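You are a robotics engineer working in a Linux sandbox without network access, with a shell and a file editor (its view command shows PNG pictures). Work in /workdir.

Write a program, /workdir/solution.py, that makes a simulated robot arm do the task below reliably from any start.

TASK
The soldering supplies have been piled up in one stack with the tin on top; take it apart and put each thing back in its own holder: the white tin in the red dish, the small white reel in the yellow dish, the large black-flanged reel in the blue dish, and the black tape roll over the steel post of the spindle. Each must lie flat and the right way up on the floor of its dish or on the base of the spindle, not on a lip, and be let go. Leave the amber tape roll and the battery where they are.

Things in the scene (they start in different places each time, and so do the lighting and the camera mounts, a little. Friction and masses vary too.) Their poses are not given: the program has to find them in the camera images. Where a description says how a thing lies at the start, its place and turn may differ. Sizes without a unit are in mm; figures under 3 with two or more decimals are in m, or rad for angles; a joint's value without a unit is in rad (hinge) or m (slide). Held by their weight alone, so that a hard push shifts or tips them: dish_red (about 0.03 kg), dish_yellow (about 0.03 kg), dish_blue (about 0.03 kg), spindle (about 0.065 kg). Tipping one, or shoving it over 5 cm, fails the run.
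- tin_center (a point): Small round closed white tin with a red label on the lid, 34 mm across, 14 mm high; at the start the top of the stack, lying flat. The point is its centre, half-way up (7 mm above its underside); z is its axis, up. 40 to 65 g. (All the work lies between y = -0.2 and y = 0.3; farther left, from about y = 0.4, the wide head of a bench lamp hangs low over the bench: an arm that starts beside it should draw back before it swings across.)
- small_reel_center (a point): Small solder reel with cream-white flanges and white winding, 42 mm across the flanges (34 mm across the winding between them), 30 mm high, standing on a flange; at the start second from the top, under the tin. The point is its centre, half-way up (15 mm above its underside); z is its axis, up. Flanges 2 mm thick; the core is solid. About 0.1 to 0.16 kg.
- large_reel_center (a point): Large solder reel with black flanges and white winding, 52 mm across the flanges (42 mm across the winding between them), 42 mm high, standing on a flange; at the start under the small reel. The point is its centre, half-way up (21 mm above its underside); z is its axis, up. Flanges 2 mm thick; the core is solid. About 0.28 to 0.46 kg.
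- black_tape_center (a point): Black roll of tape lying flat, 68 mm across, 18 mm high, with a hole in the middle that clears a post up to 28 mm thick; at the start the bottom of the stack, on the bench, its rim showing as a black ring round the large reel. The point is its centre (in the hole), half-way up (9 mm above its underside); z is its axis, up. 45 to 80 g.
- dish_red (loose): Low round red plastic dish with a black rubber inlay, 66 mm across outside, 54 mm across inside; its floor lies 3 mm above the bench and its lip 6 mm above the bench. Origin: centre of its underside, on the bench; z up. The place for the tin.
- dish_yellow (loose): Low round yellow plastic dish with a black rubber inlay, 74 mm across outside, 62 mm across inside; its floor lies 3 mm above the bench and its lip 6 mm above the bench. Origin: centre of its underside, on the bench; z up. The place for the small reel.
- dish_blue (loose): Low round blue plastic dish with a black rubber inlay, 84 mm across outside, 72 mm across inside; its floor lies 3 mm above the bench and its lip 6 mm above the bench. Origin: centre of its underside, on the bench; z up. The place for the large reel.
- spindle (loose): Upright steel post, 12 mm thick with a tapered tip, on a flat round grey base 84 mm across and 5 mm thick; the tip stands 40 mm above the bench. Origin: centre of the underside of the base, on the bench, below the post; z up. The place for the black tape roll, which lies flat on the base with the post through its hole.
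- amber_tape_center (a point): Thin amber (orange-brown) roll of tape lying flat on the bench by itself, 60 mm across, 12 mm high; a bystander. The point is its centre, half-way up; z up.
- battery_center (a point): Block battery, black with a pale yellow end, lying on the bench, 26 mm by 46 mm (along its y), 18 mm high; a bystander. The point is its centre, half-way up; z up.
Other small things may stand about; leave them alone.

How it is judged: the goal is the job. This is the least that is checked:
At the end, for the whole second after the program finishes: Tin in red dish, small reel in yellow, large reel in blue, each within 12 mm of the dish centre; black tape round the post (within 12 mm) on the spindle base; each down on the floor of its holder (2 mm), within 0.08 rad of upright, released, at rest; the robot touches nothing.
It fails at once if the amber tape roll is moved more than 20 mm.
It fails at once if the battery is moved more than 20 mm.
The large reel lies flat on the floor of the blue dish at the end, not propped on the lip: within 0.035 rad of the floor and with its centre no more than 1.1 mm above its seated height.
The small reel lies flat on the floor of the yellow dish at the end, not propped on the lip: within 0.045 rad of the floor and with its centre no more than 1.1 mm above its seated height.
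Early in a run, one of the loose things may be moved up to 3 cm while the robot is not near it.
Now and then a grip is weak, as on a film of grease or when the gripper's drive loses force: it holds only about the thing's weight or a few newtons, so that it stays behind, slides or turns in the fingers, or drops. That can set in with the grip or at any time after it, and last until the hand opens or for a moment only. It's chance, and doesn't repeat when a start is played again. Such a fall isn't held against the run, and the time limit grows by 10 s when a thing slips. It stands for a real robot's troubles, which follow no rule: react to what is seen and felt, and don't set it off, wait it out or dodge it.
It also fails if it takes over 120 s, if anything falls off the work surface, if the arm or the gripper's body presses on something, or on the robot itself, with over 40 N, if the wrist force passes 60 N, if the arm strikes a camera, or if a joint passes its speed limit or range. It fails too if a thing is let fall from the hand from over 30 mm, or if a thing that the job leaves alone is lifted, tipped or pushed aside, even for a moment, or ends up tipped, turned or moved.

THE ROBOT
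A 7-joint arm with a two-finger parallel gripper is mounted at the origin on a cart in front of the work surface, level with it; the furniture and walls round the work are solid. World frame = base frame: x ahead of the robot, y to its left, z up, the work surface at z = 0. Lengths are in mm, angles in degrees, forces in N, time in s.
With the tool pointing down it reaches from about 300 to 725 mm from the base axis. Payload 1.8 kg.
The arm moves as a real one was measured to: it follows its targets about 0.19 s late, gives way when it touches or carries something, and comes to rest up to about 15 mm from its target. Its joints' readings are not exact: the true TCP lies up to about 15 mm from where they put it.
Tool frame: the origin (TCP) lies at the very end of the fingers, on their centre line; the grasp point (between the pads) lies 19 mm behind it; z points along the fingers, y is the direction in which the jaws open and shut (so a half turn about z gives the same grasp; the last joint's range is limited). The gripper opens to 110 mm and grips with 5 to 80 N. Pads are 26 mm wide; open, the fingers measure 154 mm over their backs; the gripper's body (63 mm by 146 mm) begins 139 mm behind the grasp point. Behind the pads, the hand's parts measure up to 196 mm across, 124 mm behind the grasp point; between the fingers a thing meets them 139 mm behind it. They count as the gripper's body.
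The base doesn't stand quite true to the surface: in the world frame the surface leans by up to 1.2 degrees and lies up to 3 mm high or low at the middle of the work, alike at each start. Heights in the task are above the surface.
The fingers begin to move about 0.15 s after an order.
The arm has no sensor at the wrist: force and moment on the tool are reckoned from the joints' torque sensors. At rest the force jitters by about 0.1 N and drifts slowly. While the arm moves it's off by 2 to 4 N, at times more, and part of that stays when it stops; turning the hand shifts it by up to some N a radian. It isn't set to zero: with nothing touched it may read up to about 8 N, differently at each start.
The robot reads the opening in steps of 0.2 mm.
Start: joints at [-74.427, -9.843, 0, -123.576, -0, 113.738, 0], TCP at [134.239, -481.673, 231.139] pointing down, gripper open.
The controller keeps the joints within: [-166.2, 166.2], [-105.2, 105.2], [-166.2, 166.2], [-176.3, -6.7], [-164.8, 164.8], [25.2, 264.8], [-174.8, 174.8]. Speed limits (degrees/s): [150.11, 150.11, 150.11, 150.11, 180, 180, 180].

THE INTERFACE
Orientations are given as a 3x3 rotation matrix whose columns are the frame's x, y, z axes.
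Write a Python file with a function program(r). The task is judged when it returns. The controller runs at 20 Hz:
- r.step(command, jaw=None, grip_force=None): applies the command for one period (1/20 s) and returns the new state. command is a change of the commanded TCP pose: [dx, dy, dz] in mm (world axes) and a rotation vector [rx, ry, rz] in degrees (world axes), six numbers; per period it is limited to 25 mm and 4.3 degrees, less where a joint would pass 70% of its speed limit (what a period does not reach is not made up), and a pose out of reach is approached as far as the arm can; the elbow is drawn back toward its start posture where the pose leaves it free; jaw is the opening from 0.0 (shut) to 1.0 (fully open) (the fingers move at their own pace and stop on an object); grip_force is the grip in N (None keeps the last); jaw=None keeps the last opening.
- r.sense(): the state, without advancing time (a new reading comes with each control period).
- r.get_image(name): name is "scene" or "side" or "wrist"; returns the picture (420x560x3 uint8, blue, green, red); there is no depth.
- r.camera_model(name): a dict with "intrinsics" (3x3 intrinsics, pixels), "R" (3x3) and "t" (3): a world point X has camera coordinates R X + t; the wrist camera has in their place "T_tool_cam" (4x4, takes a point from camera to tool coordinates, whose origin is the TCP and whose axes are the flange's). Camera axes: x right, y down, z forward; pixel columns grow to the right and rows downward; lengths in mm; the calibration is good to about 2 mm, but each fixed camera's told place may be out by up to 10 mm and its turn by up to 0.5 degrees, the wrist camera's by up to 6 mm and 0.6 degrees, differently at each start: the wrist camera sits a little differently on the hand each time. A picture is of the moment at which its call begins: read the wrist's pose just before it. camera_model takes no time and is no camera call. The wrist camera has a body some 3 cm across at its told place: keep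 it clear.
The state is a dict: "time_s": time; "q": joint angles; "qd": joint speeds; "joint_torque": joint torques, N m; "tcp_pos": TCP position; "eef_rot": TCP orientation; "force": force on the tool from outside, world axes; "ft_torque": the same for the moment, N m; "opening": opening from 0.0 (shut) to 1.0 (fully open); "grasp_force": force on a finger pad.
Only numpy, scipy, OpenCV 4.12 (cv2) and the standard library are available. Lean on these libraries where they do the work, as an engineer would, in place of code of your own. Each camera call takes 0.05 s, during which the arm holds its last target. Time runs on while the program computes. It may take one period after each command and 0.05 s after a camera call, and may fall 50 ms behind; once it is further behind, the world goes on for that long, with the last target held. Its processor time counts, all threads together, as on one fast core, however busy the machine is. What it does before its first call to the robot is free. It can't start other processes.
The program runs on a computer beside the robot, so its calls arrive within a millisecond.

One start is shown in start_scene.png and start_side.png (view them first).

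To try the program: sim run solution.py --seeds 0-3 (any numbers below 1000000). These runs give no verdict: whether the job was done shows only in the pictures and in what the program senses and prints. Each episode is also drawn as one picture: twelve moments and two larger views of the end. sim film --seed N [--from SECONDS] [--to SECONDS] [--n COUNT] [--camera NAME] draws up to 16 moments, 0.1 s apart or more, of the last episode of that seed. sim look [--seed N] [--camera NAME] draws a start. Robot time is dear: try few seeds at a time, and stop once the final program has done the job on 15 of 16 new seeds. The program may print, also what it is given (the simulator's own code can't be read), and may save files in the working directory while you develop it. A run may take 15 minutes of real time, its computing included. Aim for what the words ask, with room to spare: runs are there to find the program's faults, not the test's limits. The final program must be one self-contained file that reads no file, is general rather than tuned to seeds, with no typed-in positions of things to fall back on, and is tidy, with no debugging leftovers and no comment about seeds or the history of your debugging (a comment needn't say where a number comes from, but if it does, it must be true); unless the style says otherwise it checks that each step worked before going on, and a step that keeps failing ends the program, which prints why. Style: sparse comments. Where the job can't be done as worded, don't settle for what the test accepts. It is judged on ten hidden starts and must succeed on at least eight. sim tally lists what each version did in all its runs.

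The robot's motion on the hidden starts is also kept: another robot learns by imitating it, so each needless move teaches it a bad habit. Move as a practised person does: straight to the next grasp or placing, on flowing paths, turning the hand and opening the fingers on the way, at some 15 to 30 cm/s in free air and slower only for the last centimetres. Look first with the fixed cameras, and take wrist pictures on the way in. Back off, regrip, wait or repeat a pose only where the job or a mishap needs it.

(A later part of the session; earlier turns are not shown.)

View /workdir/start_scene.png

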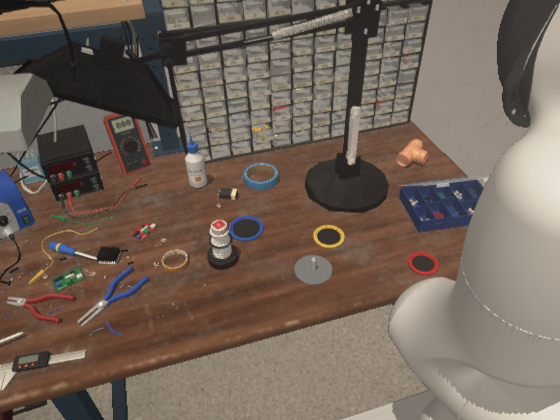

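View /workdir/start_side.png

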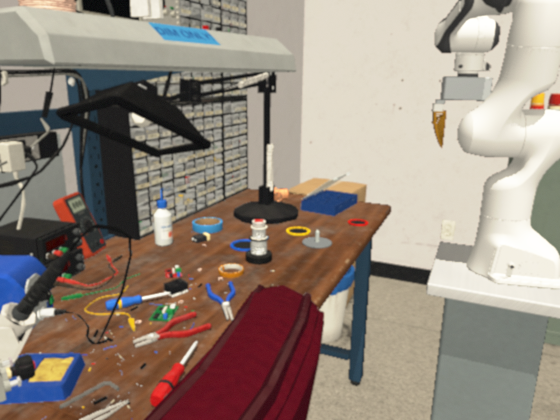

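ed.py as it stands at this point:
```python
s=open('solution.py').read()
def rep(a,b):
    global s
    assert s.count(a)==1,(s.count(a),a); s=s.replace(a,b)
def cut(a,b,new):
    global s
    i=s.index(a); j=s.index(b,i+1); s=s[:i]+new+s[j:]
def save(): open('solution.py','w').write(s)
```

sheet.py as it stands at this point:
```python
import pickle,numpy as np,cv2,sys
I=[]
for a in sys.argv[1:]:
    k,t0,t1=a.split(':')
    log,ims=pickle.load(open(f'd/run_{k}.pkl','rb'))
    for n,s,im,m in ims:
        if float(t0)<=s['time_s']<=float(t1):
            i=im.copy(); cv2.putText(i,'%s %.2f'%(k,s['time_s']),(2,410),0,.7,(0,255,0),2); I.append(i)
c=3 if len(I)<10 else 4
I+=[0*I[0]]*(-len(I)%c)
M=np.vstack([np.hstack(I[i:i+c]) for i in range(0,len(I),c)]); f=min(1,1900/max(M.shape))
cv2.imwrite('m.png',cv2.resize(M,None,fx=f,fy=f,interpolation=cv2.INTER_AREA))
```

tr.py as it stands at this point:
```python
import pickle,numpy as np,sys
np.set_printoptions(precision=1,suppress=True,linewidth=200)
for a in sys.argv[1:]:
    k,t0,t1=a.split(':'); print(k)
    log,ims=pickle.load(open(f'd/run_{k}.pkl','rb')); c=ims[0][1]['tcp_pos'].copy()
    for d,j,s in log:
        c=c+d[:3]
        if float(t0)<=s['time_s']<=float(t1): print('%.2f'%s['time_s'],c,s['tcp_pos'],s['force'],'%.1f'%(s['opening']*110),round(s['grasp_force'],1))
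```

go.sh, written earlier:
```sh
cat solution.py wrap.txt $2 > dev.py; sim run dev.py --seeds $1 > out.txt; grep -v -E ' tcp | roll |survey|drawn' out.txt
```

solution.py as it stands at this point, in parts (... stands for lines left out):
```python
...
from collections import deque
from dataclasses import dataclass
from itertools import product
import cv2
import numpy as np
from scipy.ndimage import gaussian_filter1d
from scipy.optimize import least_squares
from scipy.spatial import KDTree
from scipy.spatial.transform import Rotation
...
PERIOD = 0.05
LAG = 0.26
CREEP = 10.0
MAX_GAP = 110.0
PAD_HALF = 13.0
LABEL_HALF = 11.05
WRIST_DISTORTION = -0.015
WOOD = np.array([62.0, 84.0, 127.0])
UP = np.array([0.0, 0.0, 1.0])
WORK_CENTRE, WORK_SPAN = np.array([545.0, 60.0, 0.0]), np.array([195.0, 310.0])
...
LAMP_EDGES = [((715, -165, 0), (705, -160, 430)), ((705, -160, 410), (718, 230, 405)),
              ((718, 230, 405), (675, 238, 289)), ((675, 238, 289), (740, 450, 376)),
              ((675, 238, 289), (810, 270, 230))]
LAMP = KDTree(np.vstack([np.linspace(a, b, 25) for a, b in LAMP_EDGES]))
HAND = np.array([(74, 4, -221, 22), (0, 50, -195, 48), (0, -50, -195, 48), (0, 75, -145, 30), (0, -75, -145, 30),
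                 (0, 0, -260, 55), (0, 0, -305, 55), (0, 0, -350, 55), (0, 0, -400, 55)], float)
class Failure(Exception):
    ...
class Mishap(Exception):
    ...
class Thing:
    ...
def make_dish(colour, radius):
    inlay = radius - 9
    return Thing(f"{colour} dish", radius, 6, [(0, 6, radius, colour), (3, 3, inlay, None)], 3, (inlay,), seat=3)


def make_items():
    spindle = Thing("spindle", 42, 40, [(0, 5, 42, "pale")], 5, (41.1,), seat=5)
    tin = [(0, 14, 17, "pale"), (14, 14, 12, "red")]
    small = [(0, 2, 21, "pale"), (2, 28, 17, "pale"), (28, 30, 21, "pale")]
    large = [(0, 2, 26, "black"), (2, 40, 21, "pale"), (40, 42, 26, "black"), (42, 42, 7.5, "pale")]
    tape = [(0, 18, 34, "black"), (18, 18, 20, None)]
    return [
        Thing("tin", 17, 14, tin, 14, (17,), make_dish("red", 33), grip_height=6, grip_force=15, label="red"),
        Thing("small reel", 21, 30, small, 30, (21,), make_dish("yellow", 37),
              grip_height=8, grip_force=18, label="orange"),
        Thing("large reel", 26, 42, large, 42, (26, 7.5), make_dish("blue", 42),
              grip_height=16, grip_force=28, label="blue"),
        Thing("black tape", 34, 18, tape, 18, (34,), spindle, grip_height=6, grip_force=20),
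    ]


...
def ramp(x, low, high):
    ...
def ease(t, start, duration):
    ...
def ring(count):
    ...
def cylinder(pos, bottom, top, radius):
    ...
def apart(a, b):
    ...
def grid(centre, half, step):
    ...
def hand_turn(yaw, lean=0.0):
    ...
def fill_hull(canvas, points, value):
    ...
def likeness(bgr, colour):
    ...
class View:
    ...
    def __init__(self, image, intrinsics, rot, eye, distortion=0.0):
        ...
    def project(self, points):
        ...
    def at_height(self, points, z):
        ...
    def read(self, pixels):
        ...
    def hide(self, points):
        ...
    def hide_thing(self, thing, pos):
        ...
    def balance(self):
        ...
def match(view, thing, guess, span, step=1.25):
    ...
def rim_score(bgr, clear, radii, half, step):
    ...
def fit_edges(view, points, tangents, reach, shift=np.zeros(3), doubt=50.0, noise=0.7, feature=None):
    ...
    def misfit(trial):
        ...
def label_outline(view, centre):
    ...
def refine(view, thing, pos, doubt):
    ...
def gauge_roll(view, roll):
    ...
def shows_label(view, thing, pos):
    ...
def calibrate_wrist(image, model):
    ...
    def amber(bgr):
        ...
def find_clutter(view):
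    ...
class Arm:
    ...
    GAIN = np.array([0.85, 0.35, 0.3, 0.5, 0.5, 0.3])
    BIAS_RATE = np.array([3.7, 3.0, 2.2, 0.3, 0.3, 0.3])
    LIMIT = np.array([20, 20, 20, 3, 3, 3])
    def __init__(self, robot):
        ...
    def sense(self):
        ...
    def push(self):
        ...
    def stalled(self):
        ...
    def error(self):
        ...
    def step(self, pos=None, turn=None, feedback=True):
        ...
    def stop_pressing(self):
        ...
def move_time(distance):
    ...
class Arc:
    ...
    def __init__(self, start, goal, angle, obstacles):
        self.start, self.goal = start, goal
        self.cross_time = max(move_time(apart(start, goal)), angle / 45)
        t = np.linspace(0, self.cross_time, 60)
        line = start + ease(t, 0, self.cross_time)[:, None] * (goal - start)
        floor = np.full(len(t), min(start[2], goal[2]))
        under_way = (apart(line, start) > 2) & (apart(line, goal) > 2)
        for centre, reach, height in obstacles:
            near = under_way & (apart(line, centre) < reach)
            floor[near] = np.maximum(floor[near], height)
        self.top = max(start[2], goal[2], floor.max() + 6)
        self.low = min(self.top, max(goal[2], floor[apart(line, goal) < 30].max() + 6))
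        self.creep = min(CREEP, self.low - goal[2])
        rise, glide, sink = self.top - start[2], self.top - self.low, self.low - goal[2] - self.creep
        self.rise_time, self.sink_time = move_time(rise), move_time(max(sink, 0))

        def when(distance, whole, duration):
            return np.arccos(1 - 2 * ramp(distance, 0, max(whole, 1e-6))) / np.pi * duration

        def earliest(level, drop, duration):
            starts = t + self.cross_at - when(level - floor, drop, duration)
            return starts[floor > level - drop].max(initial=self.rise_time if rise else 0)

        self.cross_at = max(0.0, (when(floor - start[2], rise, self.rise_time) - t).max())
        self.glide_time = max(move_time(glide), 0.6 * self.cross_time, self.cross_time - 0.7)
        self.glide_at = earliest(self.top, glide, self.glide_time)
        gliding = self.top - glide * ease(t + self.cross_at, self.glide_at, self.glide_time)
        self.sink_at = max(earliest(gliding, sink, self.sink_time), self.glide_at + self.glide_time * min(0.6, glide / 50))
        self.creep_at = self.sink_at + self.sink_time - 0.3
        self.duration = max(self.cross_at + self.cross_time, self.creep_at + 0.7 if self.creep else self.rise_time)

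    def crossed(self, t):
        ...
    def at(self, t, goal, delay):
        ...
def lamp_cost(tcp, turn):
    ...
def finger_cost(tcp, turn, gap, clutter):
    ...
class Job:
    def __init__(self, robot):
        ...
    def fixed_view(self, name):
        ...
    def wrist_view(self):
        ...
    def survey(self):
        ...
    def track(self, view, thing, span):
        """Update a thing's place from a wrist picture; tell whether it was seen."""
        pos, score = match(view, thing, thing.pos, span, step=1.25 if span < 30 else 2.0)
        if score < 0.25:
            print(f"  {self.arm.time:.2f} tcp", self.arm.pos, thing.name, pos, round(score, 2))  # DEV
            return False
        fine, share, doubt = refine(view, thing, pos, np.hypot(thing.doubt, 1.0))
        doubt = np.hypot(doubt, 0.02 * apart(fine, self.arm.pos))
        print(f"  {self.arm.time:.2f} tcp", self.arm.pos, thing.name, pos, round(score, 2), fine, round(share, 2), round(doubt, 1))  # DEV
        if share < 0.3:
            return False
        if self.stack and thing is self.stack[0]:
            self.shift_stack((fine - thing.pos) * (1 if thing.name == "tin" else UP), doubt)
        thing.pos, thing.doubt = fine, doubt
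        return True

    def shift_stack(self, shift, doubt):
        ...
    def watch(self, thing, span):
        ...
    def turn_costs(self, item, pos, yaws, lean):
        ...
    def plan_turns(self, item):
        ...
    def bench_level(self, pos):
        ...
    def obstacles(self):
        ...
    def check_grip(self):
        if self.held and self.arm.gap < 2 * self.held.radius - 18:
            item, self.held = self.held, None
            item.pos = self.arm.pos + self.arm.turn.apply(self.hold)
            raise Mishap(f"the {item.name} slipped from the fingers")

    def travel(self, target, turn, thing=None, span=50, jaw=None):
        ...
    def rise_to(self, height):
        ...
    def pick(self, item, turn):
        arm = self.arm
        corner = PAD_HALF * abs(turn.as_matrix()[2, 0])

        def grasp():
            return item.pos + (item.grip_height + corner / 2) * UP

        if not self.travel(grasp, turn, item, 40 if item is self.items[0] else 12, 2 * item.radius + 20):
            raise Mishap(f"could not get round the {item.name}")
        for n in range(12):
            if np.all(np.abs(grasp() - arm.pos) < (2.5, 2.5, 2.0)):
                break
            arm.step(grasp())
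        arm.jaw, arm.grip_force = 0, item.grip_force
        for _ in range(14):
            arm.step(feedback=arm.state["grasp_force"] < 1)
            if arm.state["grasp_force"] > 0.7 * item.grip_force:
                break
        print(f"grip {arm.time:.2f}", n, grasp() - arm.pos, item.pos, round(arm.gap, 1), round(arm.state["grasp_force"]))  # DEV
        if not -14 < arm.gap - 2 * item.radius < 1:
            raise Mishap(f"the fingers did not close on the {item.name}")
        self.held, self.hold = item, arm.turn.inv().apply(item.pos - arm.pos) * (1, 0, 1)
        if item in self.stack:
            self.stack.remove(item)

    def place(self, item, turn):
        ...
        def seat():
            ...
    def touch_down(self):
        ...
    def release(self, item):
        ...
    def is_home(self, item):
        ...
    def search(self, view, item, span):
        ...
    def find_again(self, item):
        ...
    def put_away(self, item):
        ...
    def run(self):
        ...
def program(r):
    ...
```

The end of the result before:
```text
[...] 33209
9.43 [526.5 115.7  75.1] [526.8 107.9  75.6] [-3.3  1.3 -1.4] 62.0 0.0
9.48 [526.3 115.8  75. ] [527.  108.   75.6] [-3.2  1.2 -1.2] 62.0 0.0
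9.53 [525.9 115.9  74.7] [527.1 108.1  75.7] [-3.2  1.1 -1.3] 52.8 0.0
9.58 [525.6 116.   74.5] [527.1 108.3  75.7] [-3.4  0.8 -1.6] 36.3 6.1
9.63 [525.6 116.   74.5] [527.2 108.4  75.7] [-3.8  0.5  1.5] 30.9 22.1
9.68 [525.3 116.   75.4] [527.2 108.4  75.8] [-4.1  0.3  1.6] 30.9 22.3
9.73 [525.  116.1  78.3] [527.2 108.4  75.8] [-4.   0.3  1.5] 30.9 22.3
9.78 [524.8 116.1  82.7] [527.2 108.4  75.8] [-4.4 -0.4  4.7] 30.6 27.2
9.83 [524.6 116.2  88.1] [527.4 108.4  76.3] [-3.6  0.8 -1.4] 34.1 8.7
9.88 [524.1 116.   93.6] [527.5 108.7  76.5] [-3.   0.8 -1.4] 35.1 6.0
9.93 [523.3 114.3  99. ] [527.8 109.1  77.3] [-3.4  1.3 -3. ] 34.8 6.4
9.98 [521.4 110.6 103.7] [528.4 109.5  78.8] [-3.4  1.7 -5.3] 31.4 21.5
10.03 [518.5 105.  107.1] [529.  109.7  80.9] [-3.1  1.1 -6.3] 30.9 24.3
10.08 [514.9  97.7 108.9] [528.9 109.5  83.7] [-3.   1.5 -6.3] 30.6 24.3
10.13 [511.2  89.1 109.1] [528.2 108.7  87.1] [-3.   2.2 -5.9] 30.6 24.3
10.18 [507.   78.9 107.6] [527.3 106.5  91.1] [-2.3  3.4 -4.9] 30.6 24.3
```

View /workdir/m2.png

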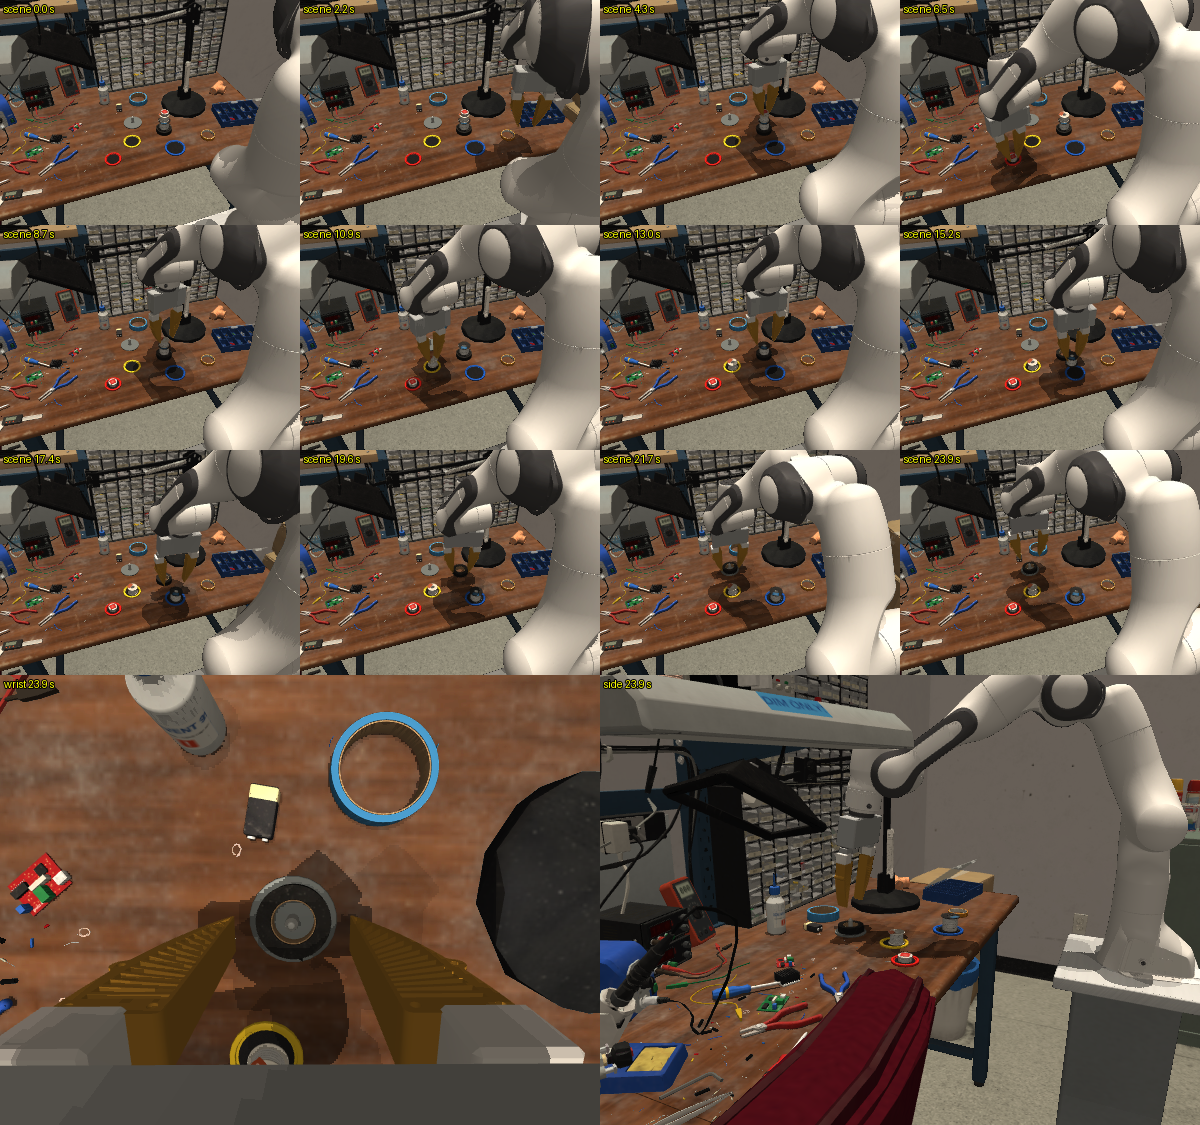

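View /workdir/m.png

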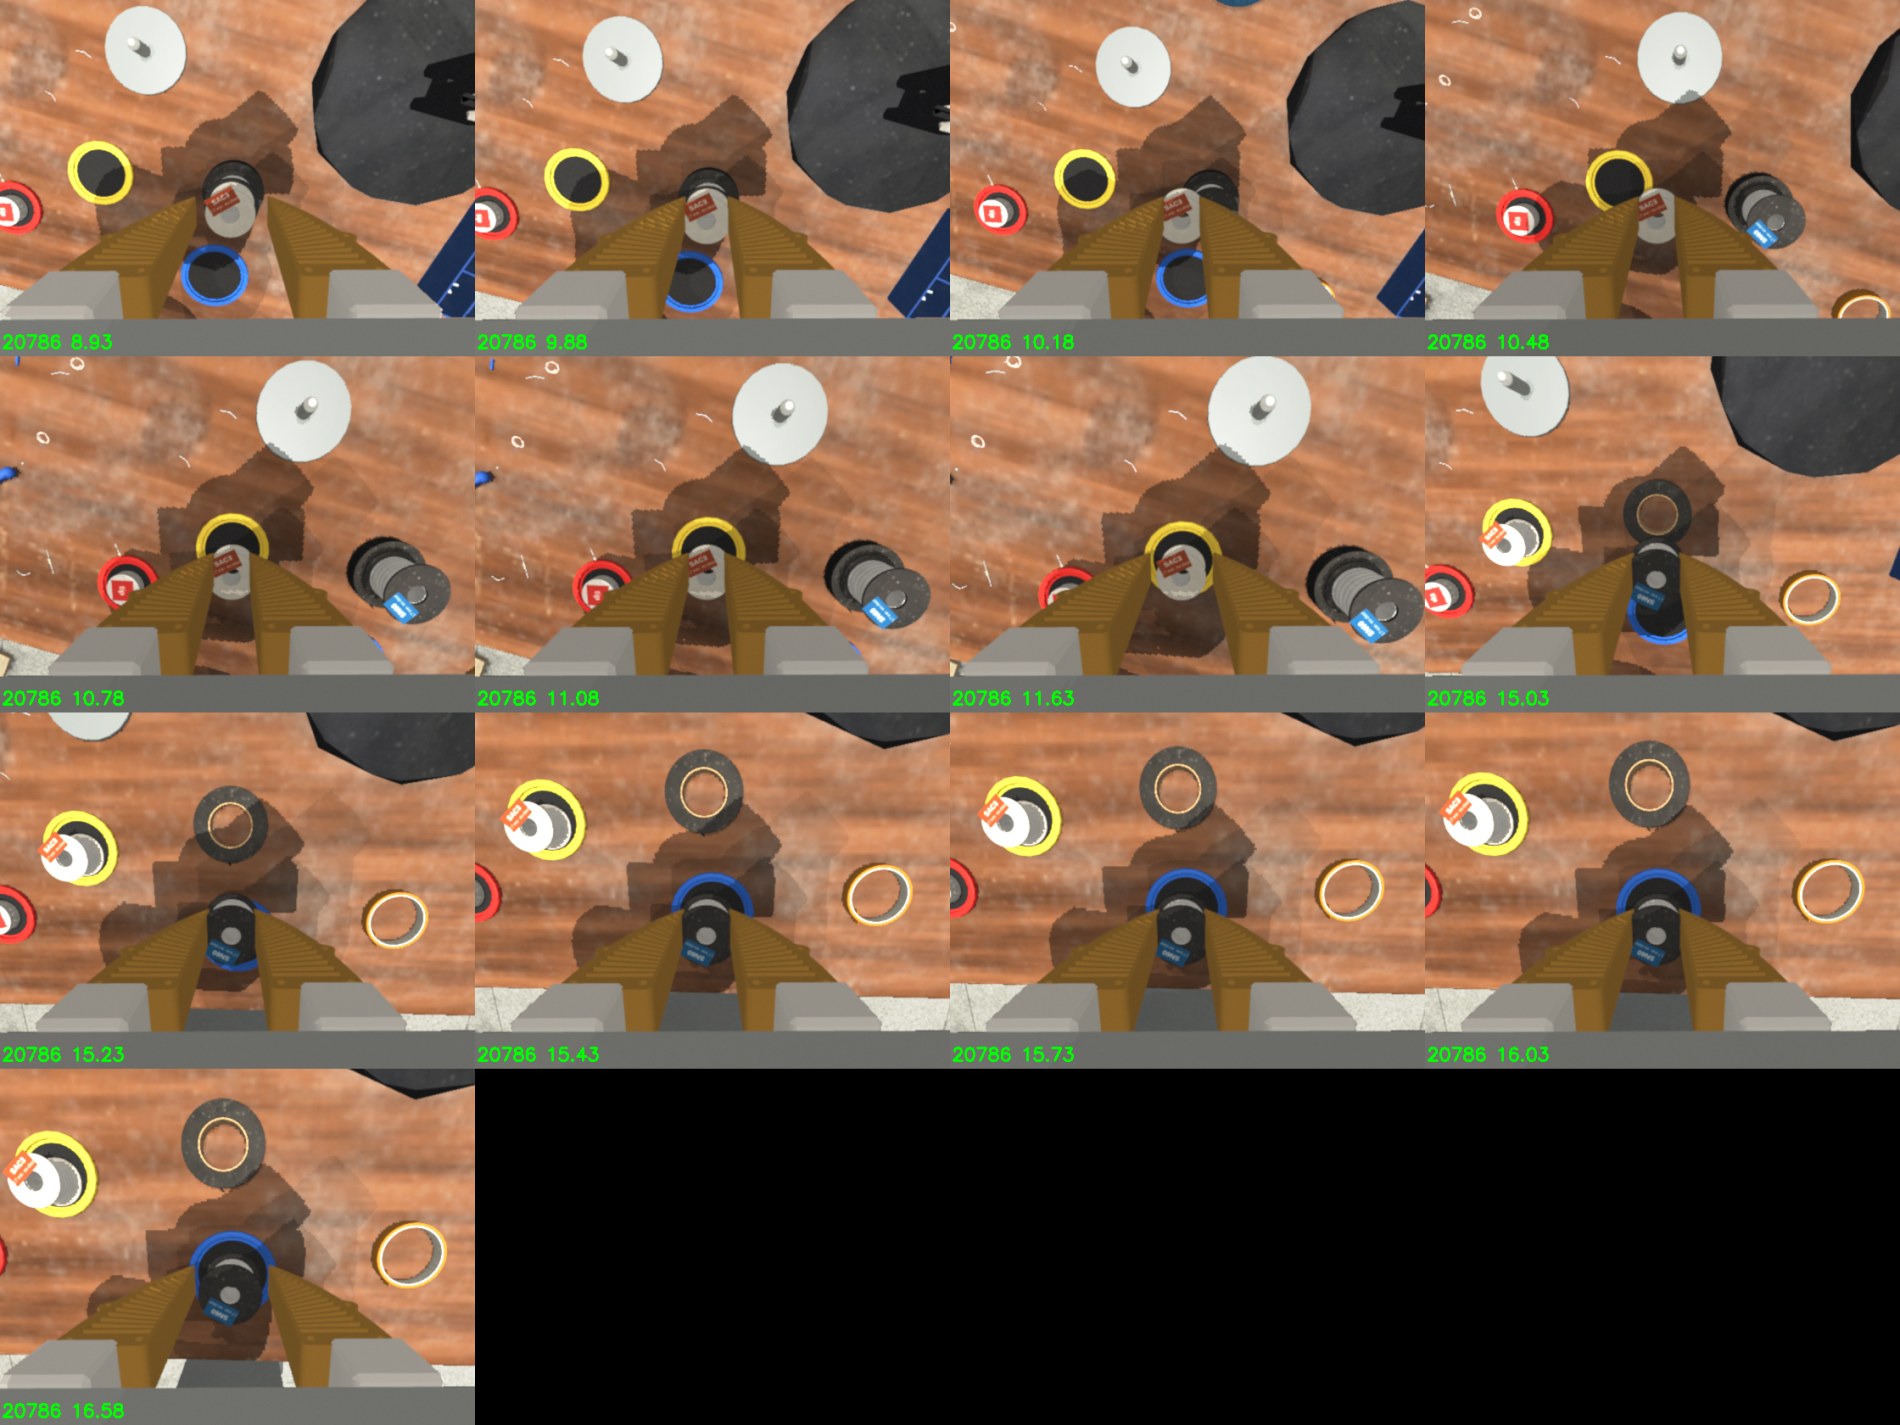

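```bash
cd /workdir; cat > exp1.txt <<'E'

def _program(r):
    j=Job(r); j.survey(); j.put_away(j.items[0]); a=j.arm
    for it,depths in ((j.items[1],np.arange(8,28.1,2)),(j.items[2],np.arange(10,39,2))):
        turn=j.plan_turns(it)[0]
        j.travel(lambda: it.pos+(it.height-depths[0])*UP,turn,it,12,2*it.radius+20)
        for d in depths:
            for _ in range(10): a.step(it.pos+(it.height-d)*UP)
            o=[]
            for slow in (1,0):
                a.grip_force=it.grip_force
                for k in range(14 if slow else 9):
                    a.jaw=max(0,2*it.radius+4-2.5*k) if slow else 0; a.step(feedback=False)
                o+=[a.gap,a.state['grasp_force']]
                a.jaw=2*it.radius+20
                for _ in range(6): a.step(feedback=False)
            print('EXP',it.name,round(it.pos[2]+it.height-a.pos[2],1),np.array(o))
        j.rise_to(it.pos[2]+60); j.put_away(it)
E
sh go.sh 9 exp1.txt
```

```text
seed 9: ran (80.78 s, 0.17 s of it while the program computed)
  peaks (forces smoothed over 0.04 s; joint_speed as a share of its limit): {'wrist_N': 6.46, 'joint_speed': 0.22}
    key 33209
    plan tin [10.9 15.  15.   0. ]
    grip 4.58 0 [ 0.5 -1.   1.5] [522.7 108.5  95.7] 30.9 15
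    bump [ 0.5 -0.5  3.7] 8.7
    down 6.63 [ 0.7 -0.7  6.6] [434.3 284.4  -1.3] 8.7
    home tin [0.5 0.2 3.6]
    plan small reel [2.7 0.  0.  0. ]
    EXP small reel 8.1 [30.4 18.  30.4 18. ]
    EXP small reel 9.8 [30.6 18.  30.6 18. ]
    EXP small reel 11.7 [30.6 18.  30.6 18. ]
    EXP small reel 13.6 [30.9 18.  30.9 18. ]
    EXP small reel 16.0 [30.9 18.  31.6 13.5]
    EXP small reel 19.2 [30.4 27.7 30.9 24. ]
    EXP small reel 20.0 [31.4 20.2 31.1 22.2]
    EXP small reel 22.3 [30.9 21.  31.1 18. ]
    EXP small reel 24.0 [31.4 18.  31.4 18. ]
    EXP small reel 26.2 [31.4 18.  31.4 18. ]
    EXP small reel 28.2 [31.6 18.1 31.6 18.4]
    plan small reel [1.2 0.  0.  0. ]
    grip 35.68 0 [ 1.   0.3 -1.3] [525.4 108.2  66.6] 31.1 22
    down 38.18 [-0.4 -0.8  0.3] [448.7 -76.3   9.2] 2.2
    home small reel [ 0.5 -0.4  3.1]
    plan large reel [0.7 0.  0.  0. ]
    EXP large reel 9.3 [38.5 28.1 38.5 28.1]
    EXP large reel 11.8 [38.5 28.3 38.5 28.3]
    EXP large reel 13.8 [38.8 28.2 38.8 28.2]
    EXP large reel 16.9 [38.8 31.8 38.5 38.8]
    EXP large reel 18.3 [39.  33.4 39.  34.1]
    EXP large reel 20.3 [38.8 33.7 39.  28.1]
    EXP large reel 22.1 [39.  28.1 39.  28.1]
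    EXP large reel 24.2 [39.3 28.1 39.3 28.1]
    EXP large reel 26.2 [39.3 28.1 39.3 28.1]
    EXP large reel 28.2 [39.3 28.1 39.3 28.1]
    EXP large reel 30.2 [39.3 28.1 39.3 28.1]
    EXP large reel 32.2 [39.3 28.1 39.3 28. ]
    EXP large reel 35.1 [39.  31.3 39.  32.5]
    EXP large reel 37.4 [38.  33.9 37.8 37.3]
    EXP large reel 37.9 [37.8 28.5 37.8 30.2]
    plan large reel [0.7 0.  0.  0. ]
    grip 76.48 5 [ 0.8  0.7 -0.2] [523.9 109.1  22.4] 39.3 28
    down 79.03 [-0.  -0.  -1.6] [520.2  -0.1   7.5] 4.8
    home large reel [1.2 0.4 2.5]
1 run
```

```bash
cd /workdir; python3 - <<'E'
from ed import *
rep("grip_height=8,","grip_height=4.5,");rep("grip_height=16,","grip_height=13,")
rep("3, (inlay,), seat=3)","3, (inlay - 0.2,), seat=3)")
rep('''        if self.stack and thing is self.stack[0]:
            self.shift_stack((fine - thing.pos) * (1 if thing.name == "tin" else UP), doubt)
''','''        if thing in self.stack and thing.name == "tin":
            self.shift_stack(fine - thing.pos, doubt)
        elif thing in self.stack[:-1]:
            fine, doubt = view.at_height(fine, thing.pos[2]), thing.doubt
''')
rep("2 * self.held.radius - 18","2 * self.held.radius - 20");rep("-14 < arm.gap","-17 < arm.gap")
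rep('''            if arm.state["grasp_force"] > 0.7 * item.grip_force:''','''            if min(state["grasp_force"] for state in (arm.recent[-2], arm.state)) > 0.3 * item.grip_force:''')
rep('''        self.glide_time = max(move_time(glide), 0.6 * self.cross_time, self.cross_time - 0.7)
        self.glide_at = earliest(self.top, glide, self.glide_time)
''','''        self.glide_at = self.cross_at + self.cross_time
        for _ in range(3):
            self.glide_time = max(move_time(glide), self.cross_at + self.cross_time - self.glide_at)
            self.glide_at = earliest(self.top, glide, self.glide_time)
''')
save()
E
cat > exp2.txt <<'E'

class Dropper:
    def __init__(s,r): s.r=r; s.job=None; s.n={}; s.left=0; s.rng=np.random.default_rng(int(abs(r.camera_model('scene')['t'][0])*1000)+SALT)
    def __getattr__(s,k): return getattr(s.r,k)
    def step(s,c,jaw=None,grip_force=None):
        h=s.job.held
        if h:
            s.n[h]=s.n.get(h,s.rng.integers(2,28))-1
            if s.n[h]==0: s.left=5; s.w=(2*h.radius+2)/110; print('INJECT',h.name,round(s.job.arm.time,2),s.job.arm.pos)
        if s.left: s.left-=1; jaw=s.w
        return s.r.step(c,jaw=jaw,grip_force=grip_force)
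SALT=0
def _program(r):
    d=Dropper(r); d.job=Job(d)
    try: d.job.run()
    except Failure as f: print('Stopped',f)
E
sed -i "s/|drawn|/|drawn|plan|/" go.sh; sh go.sh 10-13 exp2.txt
```

```text
seed 10: ran (16.79 s, 0.19 s of it while the program computed)
  peaks (forces smoothed over 0.04 s; joint_speed as a share of its limit): {'wrist_N': 4.79, 'joint_speed': 0.49}
    key 20098
    grip 3.71 1 [-1.7 -0.1  0.3] [ 529.6 -184.1  101.6] 30.9 15
    INJECT tin 4.21 [ 536.3 -178.1  117.3]
    4.8 s: the tin slipped from the fingers
    search [ 529.6 -184.1  101.6] [ 549.9 -150.1  102.4] 0.26 0.67
    search [549.3 -32.5   4.9] [ 542.5 -100.1    5.1] 0.73 1.0
       label area 344
    grip 7.46 1 [ 0.2  0.2 -0.7] [543.7 -99.9   6.5] 30.9 15
    down 10.11 [ 0.5 -1.3 -4.4] [565.2  50.    8.4] 9.6
    home tin [ 2.  -0.3  2.8]
    grip 13.11 0 [-0.7 -0.3 -0.9] [ 530.6 -182.4   71.6] 35.6 18
    INJECT small reel 13.61 [ 532.9 -182.    88.7]
    14.2 s: the small reel slipped from the fingers
    search [ 529.6 -184.1   71.6] [ 527.4 -178.7   71.5] 0.29 0.37
    search [ 458.8 -137.8    5. ] [460.7 -85.5   4.7] 0.55 0.37
       label area 0
    search [ 529.6 -184.1   71.6] [ 520.4 -182.2   71.2] 0.25 0.4
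    search [ 458.8 -137.8    5. ] [460.8 -87.9   5.1] 0.57 0.44
       label area 0
    search [ 529.6 -184.1   71.6] [ 512.2 -181.    71.7] 0.11 0.62
    search [ 458.8 -137.8    5. ] [462.5 -73.9   5. ] 0.42 0.43
       label area 0
    Stopped cannot find the small reel the right way up
seed 11: ran (37.24 s, 0.09 s of it while the program computed)
  peaks (forces smoothed over 0.04 s; joint_speed as a share of its limit): {'wrist_N': 6.87, 'joint_speed': 0.34}
    key 21888
    grip 4.14 1 [-0.9 -1.5  0.5] [495.4   9.7  96.9] 30.9 15
    INJECT tin 5.49 [534.  226.6  59. ]
    6.0 s: the tin slipped from the fingers
    search [495.4   9.7  96.9] [461.4 -24.3  96.9] 0.0 0.0
    search [543.6 244.7   1.2] [529.8 277.4   1.4] 0.35 0.39
       label area 95
    grip 8.69 6 [-1.  -0.2 -1.2] [529.3 277.6   2.9] 31.1 16
    down 10.79 [-1.  -0.7  3.7] [533.8 269.2   1.4] 1.6
    home tin [1.4 0.2 3.5]
    grip 13.89 2 [-0.1 -0.4 -1.3] [496.   11.5  66.9] 31.4 18
    INJECT small reel 14.69 [525.9   0.6 106.8]
    15.2 s: the small reel slipped from the fingers
    search [495.4   9.7  66.9] [461.4 -24.3  66.9] 0.0 0.0
    search [606.7 -27.3   4.8] [574.9 127.3   4.9] 0.45 0.25
    search [495.4   9.7  66.9] [518.7   6.1  66.9] 0.26 0.21
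    search [606.7 -27.3   4.8] [582.8 -64.6   4.6] 0.53 0.51
       label area 34
    grip 18.94 11 [-1.4 -2.3 -2.7] [582.2 -68.5   4.6] 33.6 18
    down 21.29 [ 1.3 -0.3 -3. ] [605.9 -27.7   4.4] 4.9
    home small reel [-2.4  5.4  2.7]
    grip 24.24 5 [-0.6 -0.4 -1.3] [494.4  10.2  24.9] 39.3 28
    INJECT large reel 24.34 [495.   10.6  39.2]
    bump [-3.5  4.  10.2] 8.6
    down 25.84 [-3.6  4.3 13.3] [ 428.2 -133.8   13.5] 8.6
    home large reel [-4.8  3.8  3.1]
    grip 28.59 2 [-1.3 -0.6 -0.7] [496.8  10.1   8. ] 63.0 21
    INJECT black tape 29.49 [520.9  67.2  76.1]
    30.0 s: the black tape slipped from the fingers
    search [548.2 132.9   5.3] [551.8 124.7   7.7] 0.73 0.71
    grip 32.44 0 [ 1.1  0.4 -1.1] [554.1 123.7  11.3] 62.7 20
    down 34.84 [ 0.  -0.6  2.2] [552.2 128.9   4.1] 5.2
    home black tape [-0.9 -1.5  5.2]
seed 12: ran (18.2 s, 0.2 s of it while the program computed)
  peaks (forces smoothed over 0.04 s; joint_speed as a share of its limit): {'wrist_N': 2.87, 'joint_speed': 0.33}
    key 23535
    grip 5.44 0 [-0.7 -0.4  1.6] [448.4 336.4  94.6] 30.9 15
    INJECT tin 6.34 [512.6 267.4 105. ]
    6.9 s: the tin slipped from the fingers
    search [448.4 336.4  94.6] [482.4 324.9  94.6] 0.05 0.0
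    search [564.1 234.8   7.5] [569.2 219.3   8.6] 0.6 0.77
       label area 382
    grip 9.39 7 [-0.1  0.3 -1.3] [569.3 220.3   8.7] 30.9 15
    down 11.74 [-1.  -0.9 -1. ] [566.3 236.7   6.1] 4.5
    home tin [ 0.6 -1.4  2.9]
    grip 14.59 0 [-0.2  0.7 -0.9] [450.3 336.6  64.6] 35.6 18
    INJECT small reel 15.29 [458.7 322.8 100. ]
    15.8 s: the small reel slipped from the fingers
    search [448.4 336.4  64.6] [462.  314.9  64.6] 0.33 0.48
    search [470.4 213.7   8.8] [566.4 229.7   8.8] 0.54 0.0
    search [448.4 336.4  64.6] [461.1 315.9  65. ] 0.3 0.48
    search [470.4 213.7   8.8] [566.4 229.7   8.8] 0.54 0.0
    search [448.4 336.4  64.6] [433.7 337.3  64.5] 0.1 0.37
    search [470.4 213.7   8.8] [450.7 291.    8.8] 0.42 0.35
       label area 1
    Stopped cannot find the small reel the right way up
seed 13: ran (27.36 s, 0.21 s of it while the program computed)
  peaks (forces smoothed over 0.04 s; joint_speed as a share of its limit): {'wrist_N': 8.27, 'joint_speed': 0.41}
    key 15572
    grip 5.25 0 [-1.3  1.4  1.5] [619.6 202.   95.8] 30.9 15
    INJECT tin 6.35 [514.2  83.   69.8]
    6.9 s: the tin slipped from the fingers
    search [619.6 202.   95.8] [613.6 169.2  95.8] 0.01 0.0
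    search [467.   47.6   5.9] [472.7  15.8  10.3] 0.53 0.62
       label area 188
    grip 9.20 1 [ 0.5  0.4 -0.9] [473.4  12.9  11. ] 30.9 15
    down 11.70 [-0.9  0.1 -2.1] [472.8  19.2   9.8] 7.6
    home tin [-0.5  0.1  1.5]
    grip 14.45 0 [-0.8 -0.5 -0.9] [619.  202.1  65.8] 35.3 18
    INJECT small reel 14.8 [621.1 201.3  74. ]
    15.3 s: the small reel slipped from the fingers
    search [619.6 202.   65.8] [623.  188.9  65.3] 0.47 0.63
       label area 130
    grip 17.95 0 [-0.7  0.7 -1. ] [621.7 189.9  65.1] 35.3 18
    down 20.65 [ 0.4  0.2 -1.9] [584.   19.5   8.9] 3.3
    home small reel [1.  0.2 2.9]
    grip 23.55 0 [-0.4 -0.7  0.3] [618.8 201.1  23.8] 44.4 28
    INJECT large reel 24.15 [618.9 204.2  58.1]
    24.8 s: the large reel slipped from the fingers
    search [619.6 202.   23.8] [600.1 209.2  23.3] 0.24 0.35
    search [502.  239.8   8.7] [495.3 240.    6.9] 0.65 0.76
       label area 0
    search [619.6 202.   23.8] [603.1 206.5  24.2] 0.23 0.34
    search [502.  239.8   8.7] [496.8 239.1   7.8] 0.61 0.79
       label area 0
    search [619.6 202.   23.8] [634.2 184.   23.8] 0.05 0.46
    search [502.  239.8   8.7] [472.7 240.6   8.8] 0.75 0.99
       label area 0
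    Stopped cannot find the large reel the right way up
4 run
```

```bash
cd /workdir; python3 sheet.py 20098:15.8:17 23535:17:19 15572:26.2:28 21888:16:22; python3 tr.py 21888:24.2:25.2 21888:18.2:19.2
```

View /workdir/m.png

```text
21888
24.24 [499.9   7.4  37.7] [495.   10.6  39.2] [-2.9  2.7 -2.4] 39.3 27.9
24.29 [499.7   7.3  38.6] [495.   10.6  39.2] [-3.   2.6 -2.3] 39.3 27.9
24.34 [499.6   7.2  41.4] [495.   10.6  39.2] [-3.   2.8 -2.5] 39.3 27.9
24.39 [499.5   7.2  45.9] [495.   10.6  39.2] [-2.9  2.7 -2.4] 39.3 27.9
24.44 [499.4   7.2  51.6] [495.1  10.6  39.2] [-3.4  2.7 -2.9] 39.3 27.9
24.49 [499.2   7.1  57.8] [495.2  10.6  39.3] [-3.6  2.8 -4.3] 39.3 27.9
24.54 [498.8   6.9  64.2] [495.6  10.7  39.6] [-3.5  3.1 -5.3] 47.2 1.3
24.59 [497.3   5.1  70.4] [496.4  10.8  40.7] [-2.9  2.8 -4.8] 51.6 0.0
24.64 [494.6   1.3  75.7] [497.5  10.9  43.3] [-3.2  2.7 -4.8] 53.1 0.0
24.69 [490.6  -4.1  79.2] [498.6  10.7  47.3] [-2.9  2.9 -4.8] 53.8 0.0
24.79 [483.3 -14.8  81.1] [499.2   8.   57.9] [-1.   3.3 -9.5] 44.9 9.5
24.84 [477.9 -23.6  81.2] [498.1   5.5  62.4] [-1.6  2.8 -8.4] 38.0 28.1
24.89 [472.2 -33.9  80.8] [496.6   2.   65.8] [-0.8  3.9 -8.5] 37.8 28.0
24.94 [466.  -45.2  79.8] [494.2  -3.1  68.2] [ 0.2  4.3 -8.3] 37.8 28.0
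24.99 [460.1 -56.5  78.1] [491.1 -10.1  69.3] [ 0.   4.7 -7.4] 37.8 28.0
25.09 [452.2 -73.3  75.2] [480.9 -29.6  68.8] [ 0.2  2.2 -7. ] 37.8 28.0
25.14 [447.3 -84.6  73.3] [474.7 -40.4  67.6] [-0.7  1.9 -6.8] 37.8 28.0
25.19 [443.  -95.5  71.4] [468.1 -51.2  66.2] [-0.   1.3 -6.9] 37.8 28.0
21888
18.24 [588.2 -65.1   8.9] [580.4 -68.5  11.7] [-0.1  1.  -2. ] 62.0 0.3
18.29 [588.5 -65.2   8.6] [580.5 -68.4  11.5] [-0.4  1.  -1.5] 62.0 0.5
18.34 [588.8 -65.3   8.3] [580.5 -68.5  11.4] [-0.4  1.  -1.4] 62.0 0.5
18.39 [589.1 -65.3   8. ] [580.5 -68.5  11.4] [-0.4  1.2 -1.4] 62.0 0.5
18.44 [589.4 -65.2   7.8] [580.5 -68.5  11.4] [-0.6  1.2 -1.3] 62.0 0.5
18.49 [589.7 -65.3   7.6] [580.5 -68.4  11.4] [-0.7  1.2 -1.3] 62.0 0.5
18.54 [590.  -65.3   7.3] [580.6 -68.4  11.3] [-0.6  1.  -1.1] 62.0 0.6
18.59 [590.3 -65.3   7.1] [580.6 -68.3  11.2] [-0.5  1.2 -1.1] 62.0 0.7
18.64 [590.5 -65.4   6.9] [580.8 -68.2  11.2] [-0.7  1.  -1. ] 62.0 0.7
18.69 [590.6 -65.5   6.7] [580.9 -68.1  11.1] [-0.7  1.  -1.1] 62.0 0.8
18.74 [590.8 -65.5   6.5] [581. -68.  11.] [-0.7  1.4 -0.8] 62.0 0.9
18.79 [590.9 -65.6   6.3] [581.1 -68.   11. ] [-0.8  1.4 -0.6] 62.0 0.9
18.84 [591.  -65.8   6.1] [581.6 -67.6  11. ] [-0.5  2.4 -0.7] 52.8 0.9
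18.89 [590.7 -66.    5.9] [582.5 -67.   11.2] [-0.7  3.7  2.8] 36.3 16.4
18.94 [590.7 -66.    5.9] [583.6 -66.2  11.8] [-0.7  1.9 -1.4] 33.6 18.2
18.99 [588.9 -66.7   6.4] [583.8 -66.   11.8] [-1.5  1.4 -0.6] 33.6 18.2
19.04 [588.5 -67.2   9.1] [583.7 -66.1  11.6] [-1.4  2.4 -0.1] 33.6 18.2
19.09 [588.2 -67.4  13.6] [583.7 -66.2  11.6] [-1.4  2.4 -0.1] 33.6 18.2
19.14 [587.9 -67.7  19.2] [583.8 -66.2  11.7] [-1.8  2.6 -0.6] 33.6 18.2
19.19 [587.6 -68.   25.4] [584.  -66.3  11.8] [-1.7  2.6 -1.8] 33.6 18.1
```

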